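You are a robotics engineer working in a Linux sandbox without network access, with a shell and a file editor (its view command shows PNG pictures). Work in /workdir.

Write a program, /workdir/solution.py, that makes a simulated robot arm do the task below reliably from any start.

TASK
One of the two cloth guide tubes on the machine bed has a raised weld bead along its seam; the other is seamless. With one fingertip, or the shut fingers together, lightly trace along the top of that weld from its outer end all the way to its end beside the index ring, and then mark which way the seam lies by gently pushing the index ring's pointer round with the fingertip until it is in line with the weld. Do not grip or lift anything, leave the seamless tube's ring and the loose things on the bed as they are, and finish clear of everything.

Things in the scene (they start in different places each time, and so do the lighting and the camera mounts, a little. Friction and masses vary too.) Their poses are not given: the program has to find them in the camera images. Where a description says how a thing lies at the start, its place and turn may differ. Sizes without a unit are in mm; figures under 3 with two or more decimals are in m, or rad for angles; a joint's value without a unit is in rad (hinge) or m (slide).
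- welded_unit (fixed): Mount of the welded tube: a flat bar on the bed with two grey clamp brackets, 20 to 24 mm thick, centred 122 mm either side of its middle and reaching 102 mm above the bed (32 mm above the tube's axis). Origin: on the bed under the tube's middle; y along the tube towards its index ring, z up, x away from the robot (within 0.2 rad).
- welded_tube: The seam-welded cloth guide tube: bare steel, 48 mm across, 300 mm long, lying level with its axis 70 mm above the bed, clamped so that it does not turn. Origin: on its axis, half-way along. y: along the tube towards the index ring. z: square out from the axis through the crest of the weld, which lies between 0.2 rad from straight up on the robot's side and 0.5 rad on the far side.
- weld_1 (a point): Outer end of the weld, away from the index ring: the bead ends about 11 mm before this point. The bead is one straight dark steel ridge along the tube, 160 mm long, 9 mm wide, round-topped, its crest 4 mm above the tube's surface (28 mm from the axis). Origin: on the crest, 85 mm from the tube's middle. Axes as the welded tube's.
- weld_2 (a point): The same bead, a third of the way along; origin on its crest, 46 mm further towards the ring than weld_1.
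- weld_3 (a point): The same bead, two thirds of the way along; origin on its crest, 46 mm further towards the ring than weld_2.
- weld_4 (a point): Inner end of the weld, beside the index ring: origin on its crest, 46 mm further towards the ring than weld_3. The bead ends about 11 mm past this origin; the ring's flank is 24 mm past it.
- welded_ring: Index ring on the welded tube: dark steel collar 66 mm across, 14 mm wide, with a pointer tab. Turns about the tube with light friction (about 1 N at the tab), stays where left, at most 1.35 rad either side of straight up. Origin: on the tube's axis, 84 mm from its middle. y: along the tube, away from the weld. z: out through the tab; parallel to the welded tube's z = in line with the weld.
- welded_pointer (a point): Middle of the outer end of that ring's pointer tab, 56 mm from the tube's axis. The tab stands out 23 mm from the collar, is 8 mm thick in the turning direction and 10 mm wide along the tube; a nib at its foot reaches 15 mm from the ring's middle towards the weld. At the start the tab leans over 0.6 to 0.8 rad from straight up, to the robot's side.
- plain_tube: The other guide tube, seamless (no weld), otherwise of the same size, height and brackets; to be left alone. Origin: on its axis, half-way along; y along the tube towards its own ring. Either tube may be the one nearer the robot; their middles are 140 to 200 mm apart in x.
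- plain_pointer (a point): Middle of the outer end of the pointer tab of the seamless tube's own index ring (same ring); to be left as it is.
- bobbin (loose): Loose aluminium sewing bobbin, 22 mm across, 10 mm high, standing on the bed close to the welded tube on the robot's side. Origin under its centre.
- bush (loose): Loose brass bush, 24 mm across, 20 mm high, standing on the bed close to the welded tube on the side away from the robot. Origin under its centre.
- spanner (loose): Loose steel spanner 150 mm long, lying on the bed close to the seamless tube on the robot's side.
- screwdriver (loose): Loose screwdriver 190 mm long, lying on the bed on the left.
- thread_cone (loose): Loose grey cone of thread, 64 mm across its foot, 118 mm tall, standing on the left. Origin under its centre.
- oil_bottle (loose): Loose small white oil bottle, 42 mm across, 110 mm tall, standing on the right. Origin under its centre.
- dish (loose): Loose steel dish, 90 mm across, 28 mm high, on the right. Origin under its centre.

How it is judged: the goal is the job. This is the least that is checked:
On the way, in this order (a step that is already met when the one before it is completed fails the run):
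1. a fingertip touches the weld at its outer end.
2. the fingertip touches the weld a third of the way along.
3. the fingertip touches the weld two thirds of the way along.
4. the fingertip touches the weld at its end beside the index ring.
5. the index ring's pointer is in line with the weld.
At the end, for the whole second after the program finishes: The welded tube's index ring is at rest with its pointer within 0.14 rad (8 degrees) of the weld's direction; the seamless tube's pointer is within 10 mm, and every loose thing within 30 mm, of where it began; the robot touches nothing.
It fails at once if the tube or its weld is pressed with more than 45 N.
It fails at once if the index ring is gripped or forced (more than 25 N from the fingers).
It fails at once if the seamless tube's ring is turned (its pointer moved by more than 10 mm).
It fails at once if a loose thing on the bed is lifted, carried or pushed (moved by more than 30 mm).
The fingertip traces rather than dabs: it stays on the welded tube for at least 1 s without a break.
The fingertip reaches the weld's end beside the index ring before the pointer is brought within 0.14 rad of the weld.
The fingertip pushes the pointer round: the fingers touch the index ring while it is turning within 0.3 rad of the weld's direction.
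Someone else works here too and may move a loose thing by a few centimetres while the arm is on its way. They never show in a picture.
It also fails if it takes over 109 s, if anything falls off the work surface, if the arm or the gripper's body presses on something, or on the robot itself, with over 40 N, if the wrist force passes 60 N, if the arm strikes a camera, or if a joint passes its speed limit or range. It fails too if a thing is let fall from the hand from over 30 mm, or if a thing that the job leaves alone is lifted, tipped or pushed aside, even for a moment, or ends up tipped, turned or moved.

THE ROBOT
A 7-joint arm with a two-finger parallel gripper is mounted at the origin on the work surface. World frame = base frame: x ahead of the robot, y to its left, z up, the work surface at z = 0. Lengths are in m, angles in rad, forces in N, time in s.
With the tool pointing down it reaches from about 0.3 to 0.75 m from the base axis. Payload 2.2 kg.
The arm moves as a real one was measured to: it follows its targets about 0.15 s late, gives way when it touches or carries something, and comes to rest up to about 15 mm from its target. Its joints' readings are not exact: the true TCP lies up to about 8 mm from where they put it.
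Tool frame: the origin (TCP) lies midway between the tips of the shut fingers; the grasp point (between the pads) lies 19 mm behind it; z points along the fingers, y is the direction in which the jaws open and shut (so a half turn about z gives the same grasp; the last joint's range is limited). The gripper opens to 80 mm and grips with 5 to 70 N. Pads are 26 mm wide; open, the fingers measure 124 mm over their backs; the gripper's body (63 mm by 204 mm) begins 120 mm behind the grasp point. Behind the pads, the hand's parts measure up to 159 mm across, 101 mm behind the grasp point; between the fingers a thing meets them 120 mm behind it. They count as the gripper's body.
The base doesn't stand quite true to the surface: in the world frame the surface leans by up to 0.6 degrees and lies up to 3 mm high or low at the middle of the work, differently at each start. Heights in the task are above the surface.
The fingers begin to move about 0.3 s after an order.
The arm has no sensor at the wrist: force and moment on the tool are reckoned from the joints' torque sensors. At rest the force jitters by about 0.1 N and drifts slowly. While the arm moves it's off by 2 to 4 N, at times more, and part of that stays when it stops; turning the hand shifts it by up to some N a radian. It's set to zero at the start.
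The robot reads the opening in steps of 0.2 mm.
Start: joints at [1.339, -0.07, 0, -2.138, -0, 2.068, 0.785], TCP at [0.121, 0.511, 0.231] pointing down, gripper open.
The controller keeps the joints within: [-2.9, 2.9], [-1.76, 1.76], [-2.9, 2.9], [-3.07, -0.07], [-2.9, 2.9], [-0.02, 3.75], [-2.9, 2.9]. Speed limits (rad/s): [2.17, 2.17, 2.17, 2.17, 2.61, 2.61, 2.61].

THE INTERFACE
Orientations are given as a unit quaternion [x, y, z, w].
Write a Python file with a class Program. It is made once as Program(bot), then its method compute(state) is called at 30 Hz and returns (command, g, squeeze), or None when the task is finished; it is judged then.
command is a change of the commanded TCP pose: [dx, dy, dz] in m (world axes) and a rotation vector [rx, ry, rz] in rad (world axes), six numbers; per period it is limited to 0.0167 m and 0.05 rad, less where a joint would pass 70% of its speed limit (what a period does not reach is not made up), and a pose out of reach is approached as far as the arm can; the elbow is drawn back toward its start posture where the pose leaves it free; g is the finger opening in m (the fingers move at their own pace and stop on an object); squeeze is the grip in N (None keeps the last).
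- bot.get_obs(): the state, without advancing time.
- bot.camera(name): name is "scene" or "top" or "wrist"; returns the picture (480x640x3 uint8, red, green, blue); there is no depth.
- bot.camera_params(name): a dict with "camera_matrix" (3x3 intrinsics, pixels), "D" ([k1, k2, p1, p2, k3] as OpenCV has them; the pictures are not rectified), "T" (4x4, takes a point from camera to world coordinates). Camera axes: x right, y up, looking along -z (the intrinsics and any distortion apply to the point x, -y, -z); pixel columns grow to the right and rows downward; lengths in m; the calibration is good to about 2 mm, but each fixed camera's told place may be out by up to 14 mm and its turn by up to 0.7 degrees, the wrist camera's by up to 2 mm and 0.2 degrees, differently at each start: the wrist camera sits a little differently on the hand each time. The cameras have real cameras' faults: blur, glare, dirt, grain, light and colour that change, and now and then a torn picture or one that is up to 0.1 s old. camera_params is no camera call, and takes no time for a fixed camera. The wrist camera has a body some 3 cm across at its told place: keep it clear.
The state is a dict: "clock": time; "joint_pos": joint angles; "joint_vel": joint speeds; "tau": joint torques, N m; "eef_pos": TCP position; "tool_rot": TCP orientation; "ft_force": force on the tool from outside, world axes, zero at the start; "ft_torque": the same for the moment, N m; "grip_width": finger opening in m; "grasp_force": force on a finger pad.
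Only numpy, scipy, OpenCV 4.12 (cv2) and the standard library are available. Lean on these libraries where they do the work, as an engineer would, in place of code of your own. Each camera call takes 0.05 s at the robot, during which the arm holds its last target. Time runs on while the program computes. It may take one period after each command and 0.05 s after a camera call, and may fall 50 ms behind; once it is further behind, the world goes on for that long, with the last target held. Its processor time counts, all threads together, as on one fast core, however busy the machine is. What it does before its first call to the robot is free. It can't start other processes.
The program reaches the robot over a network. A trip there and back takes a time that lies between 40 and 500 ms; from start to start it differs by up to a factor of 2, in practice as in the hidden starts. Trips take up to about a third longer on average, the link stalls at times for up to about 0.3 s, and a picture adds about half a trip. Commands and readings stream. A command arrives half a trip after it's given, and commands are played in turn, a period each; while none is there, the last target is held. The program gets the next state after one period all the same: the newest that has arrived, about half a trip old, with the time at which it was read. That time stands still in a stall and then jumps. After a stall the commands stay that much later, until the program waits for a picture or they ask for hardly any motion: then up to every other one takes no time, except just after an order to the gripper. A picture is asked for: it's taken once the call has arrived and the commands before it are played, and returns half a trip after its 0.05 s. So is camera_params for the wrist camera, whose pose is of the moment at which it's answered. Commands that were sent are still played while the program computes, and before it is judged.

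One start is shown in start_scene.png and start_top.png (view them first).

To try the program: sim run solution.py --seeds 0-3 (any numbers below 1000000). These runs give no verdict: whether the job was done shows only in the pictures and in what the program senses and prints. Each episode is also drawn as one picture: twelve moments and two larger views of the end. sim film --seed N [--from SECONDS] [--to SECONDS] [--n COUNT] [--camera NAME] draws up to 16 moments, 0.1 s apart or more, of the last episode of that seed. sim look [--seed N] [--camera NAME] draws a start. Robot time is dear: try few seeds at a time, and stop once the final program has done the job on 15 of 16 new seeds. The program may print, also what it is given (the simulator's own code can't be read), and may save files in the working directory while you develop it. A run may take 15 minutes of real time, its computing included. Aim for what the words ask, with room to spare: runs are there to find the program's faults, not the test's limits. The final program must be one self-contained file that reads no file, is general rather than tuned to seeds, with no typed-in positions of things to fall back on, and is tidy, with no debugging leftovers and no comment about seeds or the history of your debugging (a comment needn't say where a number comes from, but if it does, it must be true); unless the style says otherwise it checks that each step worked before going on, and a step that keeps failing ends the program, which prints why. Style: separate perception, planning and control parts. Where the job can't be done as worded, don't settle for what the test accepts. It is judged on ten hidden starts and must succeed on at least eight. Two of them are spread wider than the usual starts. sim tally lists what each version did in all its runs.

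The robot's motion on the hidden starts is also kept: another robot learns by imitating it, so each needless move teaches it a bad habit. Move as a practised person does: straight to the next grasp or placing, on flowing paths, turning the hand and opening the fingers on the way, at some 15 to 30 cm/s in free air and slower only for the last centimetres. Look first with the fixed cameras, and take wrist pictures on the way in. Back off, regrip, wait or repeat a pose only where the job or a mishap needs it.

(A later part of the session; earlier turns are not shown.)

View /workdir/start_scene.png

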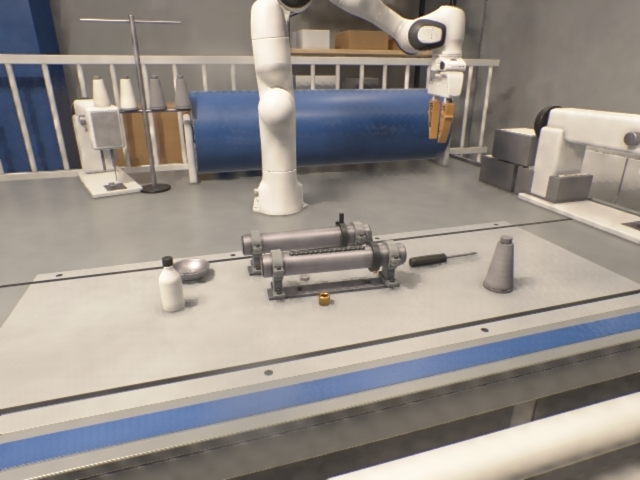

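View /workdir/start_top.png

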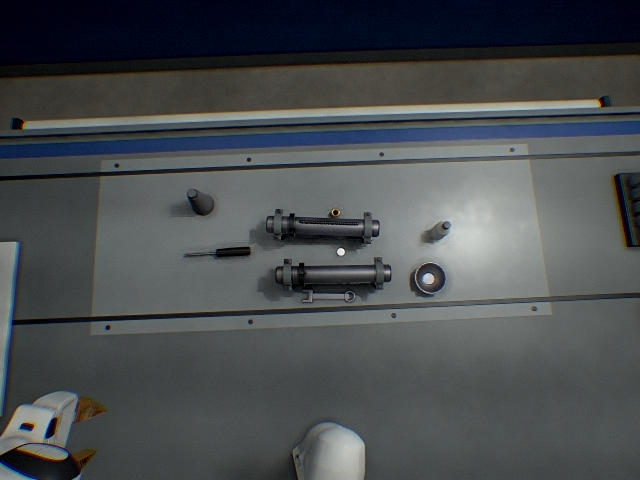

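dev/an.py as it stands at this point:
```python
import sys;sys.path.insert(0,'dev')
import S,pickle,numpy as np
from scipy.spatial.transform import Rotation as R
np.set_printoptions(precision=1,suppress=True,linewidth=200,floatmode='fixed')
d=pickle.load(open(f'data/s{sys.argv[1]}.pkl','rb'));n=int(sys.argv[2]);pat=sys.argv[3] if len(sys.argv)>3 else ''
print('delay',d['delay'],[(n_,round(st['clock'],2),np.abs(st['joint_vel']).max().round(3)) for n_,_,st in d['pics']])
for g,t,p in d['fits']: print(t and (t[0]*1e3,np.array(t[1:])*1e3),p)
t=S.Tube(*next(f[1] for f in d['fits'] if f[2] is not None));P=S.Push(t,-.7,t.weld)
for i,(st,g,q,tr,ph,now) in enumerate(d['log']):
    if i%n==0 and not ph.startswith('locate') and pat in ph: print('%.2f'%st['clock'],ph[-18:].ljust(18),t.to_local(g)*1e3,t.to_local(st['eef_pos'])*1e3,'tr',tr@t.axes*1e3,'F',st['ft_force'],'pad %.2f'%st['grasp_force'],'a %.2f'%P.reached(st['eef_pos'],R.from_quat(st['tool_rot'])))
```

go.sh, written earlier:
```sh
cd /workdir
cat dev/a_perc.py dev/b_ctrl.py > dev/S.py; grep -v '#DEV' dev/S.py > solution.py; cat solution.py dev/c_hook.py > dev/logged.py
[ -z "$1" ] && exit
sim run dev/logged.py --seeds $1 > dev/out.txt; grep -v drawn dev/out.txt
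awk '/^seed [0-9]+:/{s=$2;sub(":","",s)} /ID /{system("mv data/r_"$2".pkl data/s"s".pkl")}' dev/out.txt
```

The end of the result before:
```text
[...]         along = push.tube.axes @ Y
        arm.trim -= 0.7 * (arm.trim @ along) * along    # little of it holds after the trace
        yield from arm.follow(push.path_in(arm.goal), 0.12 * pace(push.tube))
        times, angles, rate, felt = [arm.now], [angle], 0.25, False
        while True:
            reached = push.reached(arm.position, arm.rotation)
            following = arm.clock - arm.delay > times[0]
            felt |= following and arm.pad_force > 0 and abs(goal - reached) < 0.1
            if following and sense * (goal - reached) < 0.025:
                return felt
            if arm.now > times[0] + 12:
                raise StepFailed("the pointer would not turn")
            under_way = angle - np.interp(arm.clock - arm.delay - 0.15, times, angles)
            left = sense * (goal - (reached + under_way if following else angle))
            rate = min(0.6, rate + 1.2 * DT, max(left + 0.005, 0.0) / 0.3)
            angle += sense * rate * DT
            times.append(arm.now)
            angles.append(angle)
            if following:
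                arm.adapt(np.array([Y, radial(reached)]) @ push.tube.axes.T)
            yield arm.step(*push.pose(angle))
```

```bash
cd /workdir; bash dev/go.sh 12; python3 dev/an.py 12 4 trace_weld | cut -c1-140| head -60; cp data/s12.pkl data/s1200.pkl; (cat dev/fault.py; sed 's/_P\b/_P2/g; s/_fit\b/_fit2/g' dev/c_hook.py) > dev/fault2.py; sim run dev/fault2.py --seeds 12; mv data/r_*.pkl data/s1201.pkl; python3 dev/an.py 1201 4 trace_weld | cut -c1-140 | head -75
```

```text
seed 12: ran (22.38 s, 0.32 s of it while the program computed)
  peaks (forces smoothed over 0.04 s; joint_speed as a share of its limit): {'wrist_N': 4.84, 'joint_speed': 0.38}
  printed:
    The pointer is -0.006 rad from the weld's line.
    Done: weld traced and pointer set.
    ID 75685
1 run
delay 0.47493333333333054 [('top', 0.68, np.float64(0.0)), ('wrist', 5.33, np.float64(0.049)), ('wrist', 20.82, np.float64(0.001))]
(array([689.9, -55.3,  77.8]), array([-154.2,    1.5,  374.1])) -0.7999999999999998
(array([689.4, -57.4,  78.2]), array([-153.4,   -3.6,  370.1])) 0.36405433067278287
5.55 /touch_down/follow [-23.7 -27.5  81.5] [-26.5 -23.4  81.1] tr [-0.0 -1.1  1.2] F [-1.4  1.5  0.7] pad 0.00 a -0.16
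5.69 /touch_down/follow [-17.1 -36.6  82.4] [-26.5 -23.1  81.1] tr [-0.0 -1.1  1.2] F [-1.3  1.5  0.2] pad 0.00 a -0.16
5.81 /touch_down/follow [-10.3 -46.1  83.0] [-26.5 -23.1  81.1] tr [-0.0 -1.1  1.2] F [-1.4  1.5  0.2] pad 0.00 a -0.16
5.95 /touch_down/follow [ -3.5 -55.6  83.2] [-26.6 -23.2  81.3] tr [-0.0 -1.1  1.2] F [-1.2  2.1  0.1] pad 0.00 a -0.17
6.09 /touch_down/follow [  3.2 -65.2  82.8] [-25.2 -27.0  83.7] tr [-0.0 -1.1  1.2] F [0.2 2.8 0.8] pad 0.00 a -0.14
6.21 /touch_down/follow [  9.6 -74.8  81.1] [-20.7 -35.7  86.0] tr [-0.0 -1.1  1.2] F [-1.6  1.7 -0.4] pad 0.00 a -0.07
6.36 /touch_down/follow [ 15.2 -83.8  76.5] [-13.1 -47.5  86.3] tr [-0.0 -1.1  1.2] F [-0.2  1.1 -0.5] pad 0.00 a 0.05
6.48 /touch_down/follow [ 16.3 -87.9  66.1] [ -6.6 -55.7  85.3] tr [-0.0 -1.1  1.2] F [-0.5  2.0 -0.1] pad 0.00 a 0.12
6.62 ce_weld/touch_down [ 15.1 -88.0  58.8] [  0.1 -64.6  84.3] tr [-0.0 -1.1  1.2] F [-0.5  1.5  0.4] pad 0.00 a 0.20
6.75 ce_weld/touch_down [ 13.7 -88.0  50.9] [  6.1 -74.0  82.5] tr [-0.0 -1.1  1.2] F [-0.5  2.4  2.7] pad 0.00 a 0.28
6.88 ce_weld/touch_down [ 12.3 -88.0  43.2] [ 11.0 -82.4  77.0] tr [-0.0 -1.1  1.2] F [-1.3  1.9  0.5] pad 0.00 a 0.36
7.02 ce_weld/touch_down [ 11.4 -88.0  37.7] [ 12.6 -86.0  64.9] tr [-0.0 -1.1  1.2] F [1.0 2.3 0.8] pad 0.00 a 0.44
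7.15 ce_weld/touch_down [ 10.7 -88.0  33.9] [ 13.7 -85.9  54.2] tr [ 0.2 -1.7  1.1] F [-0.3  1.1 -0.6] pad 0.00 a 0.54
7.29 ce_weld/touch_down [ 10.3 -88.0  31.4] [ 12.3 -85.6  48.2] tr [ 0.5 -2.6  1.1] F [-2.2  2.2  0.7] pad 0.00 a 0.58
7.42 ce_weld/touch_down [ 10.0 -88.0  29.7] [ 10.6 -86.0  44.3] tr [ 1.0 -3.0  1.0] F [-1.1  1.2  1.3] pad 0.00 a 0.59
7.55 ce_weld/touch_down [  9.8 -88.0  28.6] [  7.6 -86.3  39.5] tr [ 2.2 -2.9  0.8] F [-0.9  0.9  0.3] pad 0.00 a 0.60
7.69 ce_weld/touch_down [  9.6 -88.0  27.8] [  5.2 -87.0  36.1] tr [ 3.8 -3.0  0.5] F [-0.7  0.9  0.5] pad 0.00 a 0.60
7.82 ce_weld/touch_down [  9.5 -88.0  27.1] [  4.4 -87.8  34.5] tr [ 5.2 -3.0  0.3] F [-0.9  1.5  0.7] pad 0.00 a 0.60
7.95 ce_weld/touch_down [  9.4 -88.0  26.4] [  4.5 -88.1  33.2] tr [ 6.1 -3.0  0.1] F [-0.8  0.9  0.8] pad 0.00 a 0.62
8.08 ce_weld/touch_down [  9.3 -88.0  25.8] [  4.8 -87.7  31.8] tr [ 6.9 -3.0 -0.0] F [-1.2  0.9  1.3] pad 0.00 a 0.66
8.22 ce_weld/touch_down [  9.1 -88.0  25.1] [  5.1 -87.5  30.3] tr [ 7.9 -3.2 -0.2] F [-0.8  1.4  0.3] pad 0.00 a 0.69
8.35 ce_weld/touch_down [  9.0 -88.0  24.4] [  5.3 -87.4  29.2] tr [ 8.8 -3.4 -0.4] F [-1.5  1.0  0.4] pad 0.00 a 0.72
8.48 ce_weld/touch_down [  8.9 -88.0  23.7] [  5.8 -87.4  28.6] tr [ 9.5 -3.5 -0.5] F [-1.1  1.2  0.1] pad 0.00 a 0.74
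8.62 ce_weld/touch_down [  8.8 -88.0  23.0] [  6.5 -87.4  27.8] tr [ 9.8 -3.5 -0.6] F [-1.3  2.0  0.3] pad 0.00 a 0.77
8.75 ce_weld/touch_down [  8.7 -88.0  22.3] [  7.4 -87.7  26.9] tr [10.0 -3.6 -0.6] F [-1.1  2.2  0.4] pad 0.00 a 0.81
8.88 trace_weld/slide   [  8.7 -87.9  23.8] [  8.4 -87.9  26.0] tr [10.0 -3.6 -0.6] F [-2.3  2.1  1.0] pad 0.17 a 0.86
9.02 trace_weld/slide   [  8.0 -86.3  24.5] [  9.2 -88.0  25.5] tr [10.0 -3.6 -0.6] F [-2.1  2.6  2.1] pad 0.41 a 0.89
9.15 trace_weld/slide   [  7.5 -83.0  25.1] [  9.5 -88.0  25.3] tr [10.0 -3.6 -0.6] F [-2.1  2.8  2.8] pad 0.54 a 0.90
9.28 trace_weld/slide   [  7.3 -78.0  25.6] [  9.4 -88.0  25.0] tr [10.0 -3.6 -0.6] F [-2.1  2.4  3.5] pad 0.77 a 0.90
9.42 trace_weld/slide   [  7.3 -72.7  25.5] [ 10.1 -87.9  25.6] tr [10.0 -3.6 -0.6] F [-1.7  1.7  1.6] pad 0.16 a 0.90
9.55 trace_weld/slide   [  7.2 -67.3  24.9] [ 10.3 -86.4  25.7] tr [10.0 -3.6 -0.6] F [-1.2  0.5  1.3] pad 0.09 a 0.90
9.68 trace_weld/slide   [  7.2 -62.0  24.4] [ 10.4 -83.0  25.6] tr [10.0 -3.6 -0.6] F [-1.3  1.3  1.3] pad 0.13 a 0.91
9.82 trace_weld/slide   [  7.3 -56.7  23.9] [ 10.7 -77.5  25.6] tr [10.0 -3.6 -0.6] F [-1.6  1.1  1.0] pad 0.07 a 0.91
9.95 trace_weld/slide   [  7.5 -51.3  23.4] [ 10.9 -72.0  25.5] tr [ 9.9 -3.6 -0.6] F [-2.1  1.7  1.1] pad 0.10 a 0.92
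10.08 trace_weld/slide   [  7.6 -46.0  22.9] [ 10.9 -66.9  25.4] tr [ 9.8 -3.6 -0.6] F [-1.6  1.6 -0.5] pad 0.12 a 0.92
10.22 trace_weld/slide   [  7.6 -40.7  22.5] [ 11.0 -61.4  25.3] tr [ 9.7 -3.6 -0.5] F [-0.3  2.4 -0.7] pad 0.11 a 0.93
10.35 trace_weld/slide   [  7.6 -35.3  22.0] [ 11.1 -55.9  25.3] tr [ 9.6 -3.6 -0.5] F [-0.6  1.9 -0.6] pad 0.10 a 0.93
10.49 trace_weld/slide   [  7.5 -30.0  21.6] [ 11.1 -50.2  25.2] tr [ 9.5 -3.6 -0.5] F [-0.7  1.2 -0.4] pad 0.08 a 0.93
10.62 trace_weld/slide   [  7.5 -24.7  21.1] [ 11.0 -45.3  25.1] tr [ 9.4 -3.6 -0.5] F [-1.2  1.5  0.2] pad 0.11 a 0.93
10.75 trace_weld/slide   [  7.5 -19.3  20.8] [ 10.9 -40.3  24.9] tr [ 9.3 -3.6 -0.5] F [-1.7  0.1  1.5] pad 0.24 a 0.93
10.88 trace_weld/slide   [  7.5 -14.0  20.6] [ 10.7 -35.4  24.8] tr [ 9.3 -3.6 -0.5] F [-1.9 -1.2  1.3] pad 0.32 a 0.93
11.03 trace_weld/slide   [ 7.5 -8.7 20.4] [ 10.5 -30.2  24.6] tr [ 9.2 -3.6 -0.4] F [-2.2 -0.4  1.0] pad 0.46 a 0.94
11.15 trace_weld/slide   [ 7.5 -3.3 20.3] [ 10.3 -25.7  24.5] tr [ 9.2 -3.6 -0.4] F [-2.7 -0.5  0.3] pad 0.52 a 0.93
11.28 trace_weld/slide   [ 7.6  2.0 20.2] [ 10.1 -20.8  24.4] tr [ 9.1 -3.6 -0.4] F [-1.8 -0.5  0.8] pad 0.58 a 0.93
11.42 trace_weld/slide   [ 7.7  7.3 20.1] [  9.8 -15.4  24.3] tr [ 9.1 -3.6 -0.4] F [-1.0 -0.9  2.1] pad 0.65 a 0.93
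11.56 trace_weld/slide   [ 7.8 12.7 20.1] [  9.5 -10.1  24.3] tr [ 9.1 -3.6 -0.4] F [-0.5  0.8  3.4] pad 0.69 a 0.92
11.68 trace_weld/slide   [ 7.9 18.0 20.1] [ 9.2 -5.6 24.3] tr [ 9.1 -3.6 -0.4] F [-0.5  1.4  2.1] pad 0.73 a 0.92
11.82 trace_weld/slide   [ 8.1 23.3 20.2] [ 8.9 -0.1 24.1] tr [ 9.1 -3.6 -0.4] F [-1.1  1.1  3.5] pad 0.90 a 0.92
11.95 trace_weld/slide   [ 8.4 28.7 20.8] [ 8.8  1.8 24.0] tr [ 9.1 -3.6 -0.4] F [-1.2 -1.4  2.9] pad 2.15 a 0.92
12.08 trace_weld/slide   [ 8.7 34.0 20.9] [ 8.7  4.1 24.0] tr [ 9.1 -3.6 -0.4] F [-0.8  0.2  1.1] pad 0.97 a 0.91
12.22 trace_weld/slide   [ 8.9 39.3 20.6] [ 8.3 13.7 24.1] tr [ 9.1 -3.6 -0.4] F [-0.6  0.5  1.0] pad 0.85 a 0.90
12.36 trace_weld/slide   [ 9.1 44.7 20.6] [ 8.7 19.7 24.1] tr [ 9.1 -3.6 -0.4] F [-1.1  0.1  1.7] pad 0.75 a 0.91
12.48 trace_weld/slide   [ 9.2 50.0 20.1] [ 9.4 24.2 24.1] tr [ 9.1 -3.6 -0.4] F [-1.3  0.8  1.3] pad 0.55 a 0.92
12.62 trace_weld/slide   [ 9.1 55.3 19.9] [10.1 29.9 23.8] tr [ 9.1 -3.6 -0.4] F [-2.0  1.9  0.9] pad 0.67 a 0.95
12.75 trace_weld/slide   [ 9.0 59.7 19.7] [10.9 34.7 23.6] tr [ 9.1 -3.6 -0.4] F [-2.5  1.8  1.6] pad 0.66 a 0.96
12.88 trace_weld/slide   [ 8.9 61.9 19.7] [11.6 40.1 23.4] tr [ 8.9 -3.6 -0.4] F [-1.8  2.2  1.9] pad 0.75 a 0.98
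13.03 trace_weld/slide   [ 8.7 63.0 20.0] [12.2 45.6 22.9] tr [ 8.6 -3.6 -0.3] F [-1.7  2.3  2.4] pad 1.03 a 1.00
seed 12: ran (35.22 s, 0.33 s of it while the program computed)
  peaks (forces smoothed over 0.04 s; joint_speed as a share of its limit): {'wrist_N': 2.03, 'joint_speed': 0.32}
  printed:
    No weld confirmed; clearing the overhead camera's view.
    Trace interrupted: injected.
    Trace interrupted: the fingertip left the weld.
    Trace interrupted: the fingertip left the weld.
    Stopped: the weld could not be traced.
    ID 75685
seed 12 drawn, picture: /workdir/pics/film_42_12.png
1 run
delay 0.650033333334088 [('top', 0.68, np.float64(0.0)), ('wrist', 5.33, np.float64(0.049)), ('wrist', 6.17, np.float64(0.04)), ('top', 10.4
None None
None None
(array([688.6, -53.7,  77.6]), array([-154.3,    0.7,  373.8])) -0.7449999999999997
14.48 /touch_down/follow [ -7.0  16.3 111.6] [-12.8  14.9 112.8] tr [ 0.5 -0.0  0.7] F [-1.2  0.3  1.0] pad 0.00 a 0.04
15.28 /touch_down/follow [ -5.3   9.7 110.1] [ -7.1  16.8 111.6] tr [ 0.5 -0.0  0.7] F [-1.3  0.8  0.1] pad 0.00 a 0.09
15.42 /touch_down/follow [ -2.4  -1.4 107.5] [ -7.1  17.0 111.6] tr [ 0.5 -0.0  0.7] F [-1.0  0.8 -0.2] pad 0.00 a 0.09
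15.55 /touch_down/follow [  0.4 -12.6 104.7] [ -7.1  16.9 111.6] tr [ 0.5 -0.0  0.7] F [-1.0  0.9  0.1] pad 0.00 a 0.09
15.69 /touch_down/follow [  3.3 -23.6 101.9] [ -7.4  15.8 111.6] tr [ 0.5 -0.0  0.7] F [-1.4  2.4  0.5] pad 0.00 a 0.09
15.82 /touch_down/follow [  6.0 -34.7  98.8] [ -6.9   8.8 110.9] tr [ 0.5 -0.0  0.7] F [-1.3  2.2 -0.1] pad 0.00 a 0.09
15.96 /touch_down/follow [  8.7 -45.6  95.4] [ -4.3  -4.8 108.1] tr [ 0.5 -0.0  0.7] F [-2.9  2.2  1.4] pad 0.00 a 0.12
16.08 /touch_down/follow [ 11.3 -56.5  91.6] [ -1.5 -15.9 104.7] tr [ 0.5 -0.0  0.7] F [-1.8  2.0  1.0] pad 0.00 a 0.15
16.22 /touch_down/follow [ 13.8 -67.1  87.1] [  1.4 -26.2 101.4] tr [ 0.5 -0.0  0.7] F [-0.2  2.2  1.1] pad 0.00 a 0.18
16.35 /touch_down/follow [ 15.8 -77.3  81.5] [  4.1 -36.5  98.3] tr [ 0.5 -0.0  0.7] F [-0.4  1.7  1.3] pad 0.00 a 0.21
16.48 /touch_down/follow [ 16.9 -85.5  73.3] [  6.7 -47.1  95.0] tr [ 0.5 -0.0  0.7] F [-1.7  3.4 -0.1] pad 0.00 a 0.25
16.62 /touch_down/follow [ 15.7 -88.0  62.7] [  9.1 -57.3  91.0] tr [ 0.5 -0.0  0.7] F [-1.9  2.5  0.0] pad 0.00 a 0.28
16.76 ce_weld/touch_down [ 14.4 -88.0  54.9] [ 11.5 -67.4  86.2] tr [ 0.5 -0.0  0.7] F [-0.1  2.6  1.9] pad 0.00 a 0.33
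16.88 ce_weld/touch_down [ 13.0 -88.0  47.0] [ 13.1 -76.3  80.7] tr [ 0.5 -0.0  0.7] F [-1.6  1.9  0.7] pad 0.00 a 0.37
17.02 ce_weld/touch_down [ 11.8 -88.0  40.2] [ 14.1 -83.8  71.7] tr [ 0.5 -0.0  0.7] F [-1.3  1.5  0.5] pad 0.00 a 0.42
17.15 ce_weld/touch_down [ 11.0 -88.0  35.6] [ 14.0 -85.6  60.1] tr [ 0.5 -0.0  0.7] F [-1.5  0.6 -0.7] pad 0.00 a 0.50
17.28 ce_weld/touch_down [ 10.5 -88.0  32.5] [ 12.6 -84.6  51.3] tr [ 1.0 -1.4  0.7] F [-1.6  0.3 -1.6] pad 0.00 a 0.55
17.42 ce_weld/touch_down [ 10.1 -88.0  30.5] [ 11.0 -84.4  46.4] tr [ 1.6 -2.5  0.6] F [-1.4  2.3  0.2] pad 0.00 a 0.57
17.55 ce_weld/touch_down [  9.9 -88.0  29.1] [  8.3 -84.9  41.6] tr [ 2.6 -2.9  0.4] F [-0.5  1.2 -0.0] pad 0.00 a 0.58
17.68 ce_weld/touch_down [  9.7 -88.0  28.2] [  5.6 -85.3  37.5] tr [ 4.1 -2.9  0.1] F [-1.0  0.7  0.9] pad 0.00 a 0.58
17.81 ce_weld/touch_down [  9.6 -88.0  27.5] [  5.1 -86.4  35.2] tr [ 5.4 -3.1 -0.1] F [-1.2  1.5  0.2] pad 0.00 a 0.61
17.95 ce_weld/touch_down [  9.4 -88.0  26.8] [  5.2 -87.7  33.4] tr [ 6.2 -3.1 -0.3] F [-2.1  1.9  0.5] pad 0.00 a 0.64
18.08 ce_weld/touch_down [  9.3 -88.0  26.1] [  5.5 -87.9  31.9] tr [ 6.8 -3.0 -0.4] F [-2.1  2.2  0.7] pad 0.00 a 0.67
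18.22 ce_weld/touch_down [  9.2 -88.0  25.4] [  5.8 -87.5  30.5] tr [ 7.6 -3.2 -0.5] F [-2.7  2.3  0.6] pad 0.00 a 0.70
18.36 ce_weld/touch_down [  9.1 -88.0  24.7] [  6.0 -87.4  29.3] tr [ 8.4 -3.4 -0.7] F [-2.0  2.3  0.8] pad 0.00 a 0.73
18.48 ce_weld/touch_down [  9.0 -88.0  24.0] [  6.2 -87.5  28.5] tr [ 9.1 -3.5 -0.8] F [-2.1  2.1  0.8] pad 0.00 a 0.75
18.62 ce_weld/touch_down [  8.8 -88.0  23.3] [  6.5 -87.5  27.8] tr [ 9.6 -3.5 -0.8] F [-2.0  1.6  0.7] pad 0.00 a 0.78
18.75 ce_weld/touch_down [  8.7 -88.0  22.6] [  7.1 -87.6  27.1] tr [ 9.9 -3.6 -0.9] F [-1.1  1.7  1.2] pad 0.00 a 0.80
18.88 trace_weld/slide   [  8.5 -86.9  25.0] [  7.8 -87.8  26.3] tr [10.0 -3.6 -0.9] F [-1.5  1.8  2.3] pad 0.31 a 0.84
19.02 trace_weld/slide   [  8.1 -84.0  25.6] [  8.5 -87.9  26.0] tr [10.0 -3.6 -0.9] F [-1.4  1.6  2.6] pad 0.46 a 0.86
19.14 trace_weld/slide   [  7.9 -79.3  26.1] [  8.8 -87.9  25.7] tr [10.0 -3.6 -0.9] F [-1.6  2.3  3.2] pad 0.67 a 0.87
19.28 trace_weld/slide   [  7.8 -74.0  26.2] [  9.4 -87.9  26.1] tr [10.0 -3.6 -0.9] F [-1.4  2.5  2.1] pad 0.26 a 0.88
19.41 trace_weld/slide   [  7.7 -68.7  25.6] [ 10.0 -86.9  26.6] tr [10.0 -3.6 -0.9] F [-0.3  2.5  1.6] pad 0.00 a 0.88
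19.55 trace_weld/slide   [  7.6 -63.3  25.0] [ 10.2 -83.4  26.5] tr [10.0 -3.6 -0.9] F [-1.8  2.2  0.5] pad 0.00 a 0.88
19.69 trace_weld/slide   [  7.7 -58.0  24.4] [ 10.4 -78.1  26.4] tr [10.0 -3.6 -0.9] F [-0.0  2.2  0.3] pad 0.00 a 0.89
19.82 trace_weld/slide   [  7.8 -52.7  23.9] [ 10.5 -73.0  26.3] tr [10.0 -3.6 -0.9] F [-0.2  2.0  0.2] pad 0.00 a 0.89
19.95 trace_weld/slide   [  7.9 -47.3  23.3] [ 10.6 -67.8  26.3] tr [ 9.9 -3.6 -0.9] F [-1.5  2.0  0.3] pad 0.00 a 0.90
20.08 trace_weld/slide   [  7.9 -42.0  22.8] [ 10.7 -62.3  26.2] tr [ 9.9 -3.6 -0.9] F [-1.7  2.1  0.9] pad 0.00 a 0.90
20.22 trace_weld/slide   [  7.9 -36.7  22.4] [ 10.7 -56.8  26.0] tr [ 9.9 -3.6 -0.9] F [0.2 2.8 1.0] pad 0.02 a 0.90
20.35 trace_weld/slide   [  7.9 -31.3  22.1] [ 10.6 -51.9  25.6] tr [ 9.8 -3.6 -0.9] F [-0.1  1.6  0.8] pad 0.22 a 0.91
20.48 trace_weld/slide   [  7.9 -26.0  21.9] [ 10.5 -47.2  25.4] tr [ 9.8 -3.6 -0.9] F [-0.4  1.7  0.9] pad 0.28 a 0.91
20.62 trace_weld/slide   [  7.9 -20.7  21.7] [ 10.4 -42.3  25.2] tr [ 9.8 -3.6 -0.9] F [-0.9  2.6  0.2] pad 0.41 a 0.92
20.74 trace_weld/slide   [  7.9 -15.3  21.6] [ 10.2 -37.6  25.1] tr [ 9.8 -3.6 -0.9] F [-0.6  2.1  0.3] pad 0.51 a 0.92
20.88 e_weld/rise/follow [  8.4 -18.7  23.5] [ 10.0 -32.2  25.0] tr [ 9.8 -3.6 -0.9] F [-1.4 -0.2  0.2] pad 1.15 a 0.92
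21.02 e_weld/rise/follow [  9.6 -30.8  28.1] [  9.9 -27.3  24.9] tr [ 9.8 -3.6 -0.9] F [-1.6  0.4  0.7] pad 0.63 a 0.91
21.14 e_weld/rise/follow [ 10.2 -36.1  40.8] [  9.7 -22.5  24.9] tr [ 9.8 -3.6 -0.9] F [-0.6 -0.3  0.5] pad 0.64 a 0.91
21.28 e_weld/rise/follow [ 10.2 -36.1  53.2] [  9.5 -18.3  24.9] tr [ 9.8 -3.6 -0.9] F [-0.9  0.9  1.0] pad 0.65 a 0.91
21.42 e_weld/rise/follow [ 10.2 -36.1  61.4] [ 10.3 -20.7  25.6] tr [ 9.8 -3.6 -0.9] F [-1.4  3.4  0.0] pad 0.07 a 0.90
21.55 e_weld/rise/follow [ 10.2 -36.1  65.1] [ 13.9 -32.3  29.0] tr [ 9.8 -3.6 -0.9] F [-1.3  1.3 -1.1] pad 0.00 a 0.89
21.68 ace_weld/rise/hold [ 10.2 -36.1  65.1] [ 21.0 -40.3  38.7] tr [ 9.8 -3.6 -0.9] F [-1.4 -0.4  1.4] pad 0.00 a 0.83
21.82 ace_weld/rise/hold [ 10.2 -36.1  65.1] [ 23.8 -39.3  50.4] tr [ 9.8 -3.6 -0.9] F [-2.2  2.6  1.0] pad 0.00 a 0.71
21.94 ace_weld/rise/hold [ 10.2 -36.1  65.1] [ 24.0 -38.6  58.2] tr [ 9.8 -3.6 -0.9] F [ 0.1  2.2 -0.2] pad 0.00 a 0.64
22.07 ace_weld/rise/hold [ 10.2 -36.1  65.1] [ 23.8 -38.6  61.1] tr [ 9.8 -3.6 -0.9] F [-0.8  2.6  0.3] pad 0.00 a 0.61
22.23 /touch_down/follow [ 11.1 -40.6  67.1] [ 23.2 -38.6  61.1] tr [ 9.8 -3.6 -0.9] F [-0.6  2.8 -0.1] pad 0.00 a 0.61
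22.35 /touch_down/follow [ 13.0 -50.9  71.3] [ 23.2 -38.6  61.1] tr [ 9.8 -3.6 -0.9] F [-0.8  2.9  0.1] pad 0.00 a 0.61
22.48 /touch_down/follow [ 14.9 -61.9  75.1] [ 23.1 -38.6  61.1] tr [ 9.8 -3.6 -0.9] F [-0.6  3.0 -0.1] pad 0.00 a 0.61
22.62 /touch_down/follow [ 16.7 -73.2  77.7] [ 23.1 -38.6  61.1] tr [ 9.8 -3.6 -0.9] F [-0.7  2.7 -0.4] pad 0.00 a 0.61
22.75 /touch_down/follow [ 17.6 -84.5  75.6] [ 23.4 -41.5  63.1] tr [ 9.8 -3.6 -0.9] F [-1.4  3.1  0.1] pad 0.00 a 0.59
22.88 /touch_down/follow [ 16.1 -88.0  65.0] [ 24.3 -52.5  68.8] tr [ 9.8 -3.6 -0.9] F [-1.5  2.4  1.0] pad 0.00 a 0.56
23.02 ce_weld/touch_down [ 14.7 -88.0  56.8] [ 24.6 -65.7  74.9] tr [ 9.8 -3.6 -0.9] F [-1.9  1.6  0.9] pad 0.00 a 0.52
23.15 ce_weld/touch_down [ 13.3 -88.0  49.0] [ 25.0 -76.9  78.4] tr [ 9.8 -3.6 -0.9] F [-1.6  1.6  0.9] pad 0.00 a 0.51
23.29 ce_weld/touch_down [ 12.1 -88.0  41.6] [ 24.5 -86.8  74.2] tr [ 9.8 -3.6 -0.9] F [-0.3  0.3  1.7] pad 0.00 a 0.53
23.42 ce_weld/touch_down [ 11.2 -88.0  36.6] [ 21.6 -89.5  64.1] tr [ 9.8 -3.6 -0.9] F [-1.1  0.6 -0.3] pad 0.00 a 0.56
23.56 ce_weld/touch_down [ 10.6 -88.0  33.2] [ 18.5 -89.3  54.2] tr [ 9.1 -3.3 -0.8] F [-1.1  2.1 -0.2] pad 0.00 a 0.61
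23.68 ce_weld/touch_down [ 10.2 -88.0  30.9] [ 17.6 -89.3  47.7] tr [ 7.2 -2.8 -0.4] F [-0.4  2.7 -0.2] pad 0.00 a 0.67
23.82 ce_weld/touch_down [  9.9 -88.0  29.4] [ 16.8 -89.4  40.8] tr [ 6.1 -2.5 -0.2] F [ 0.2  2.2 -0.9] pad 0.00 a 0.74
23.94 ce_weld/touch_down [  9.7 -88.0  28.4] [ 16.2 -89.5  35.6] tr [ 5.4 -2.3 -0.1] F [ 0.3  3.1 -0.5] pad 0.00 a 0.81
24.08 ce_weld/touch_down [  9.6 -88.0  27.7] [ 15.9 -89.5  31.6] tr [ 4.9 -2.2 -0.0] F [ 0.1  2.5 -1.1] pad 0.00 a 0.88
24.21 ce_weld/touch_down [  9.5 -88.0  27.1] [ 15.6 -89.5  28.5] tr [ 3.7 -1.9  0.2] F [-0.7  2.9 -0.8] pad 0.00 a 0.93
24.34 ce_weld/touch_down [  9.4 -88.0  26.4] [ 15.2 -89.3  26.2] tr [ 2.3 -1.6  0.4] F [-0.2  2.6  0.4] pad 0.00 a 0.98
24.48 trace_weld/slide   [  9.1 -87.9  27.9] [ 14.7 -89.1  25.4] tr [ 1.4 -1.4  0.6] F [-0.3  1.7  0.5] pad 0.06 a 0.99
```

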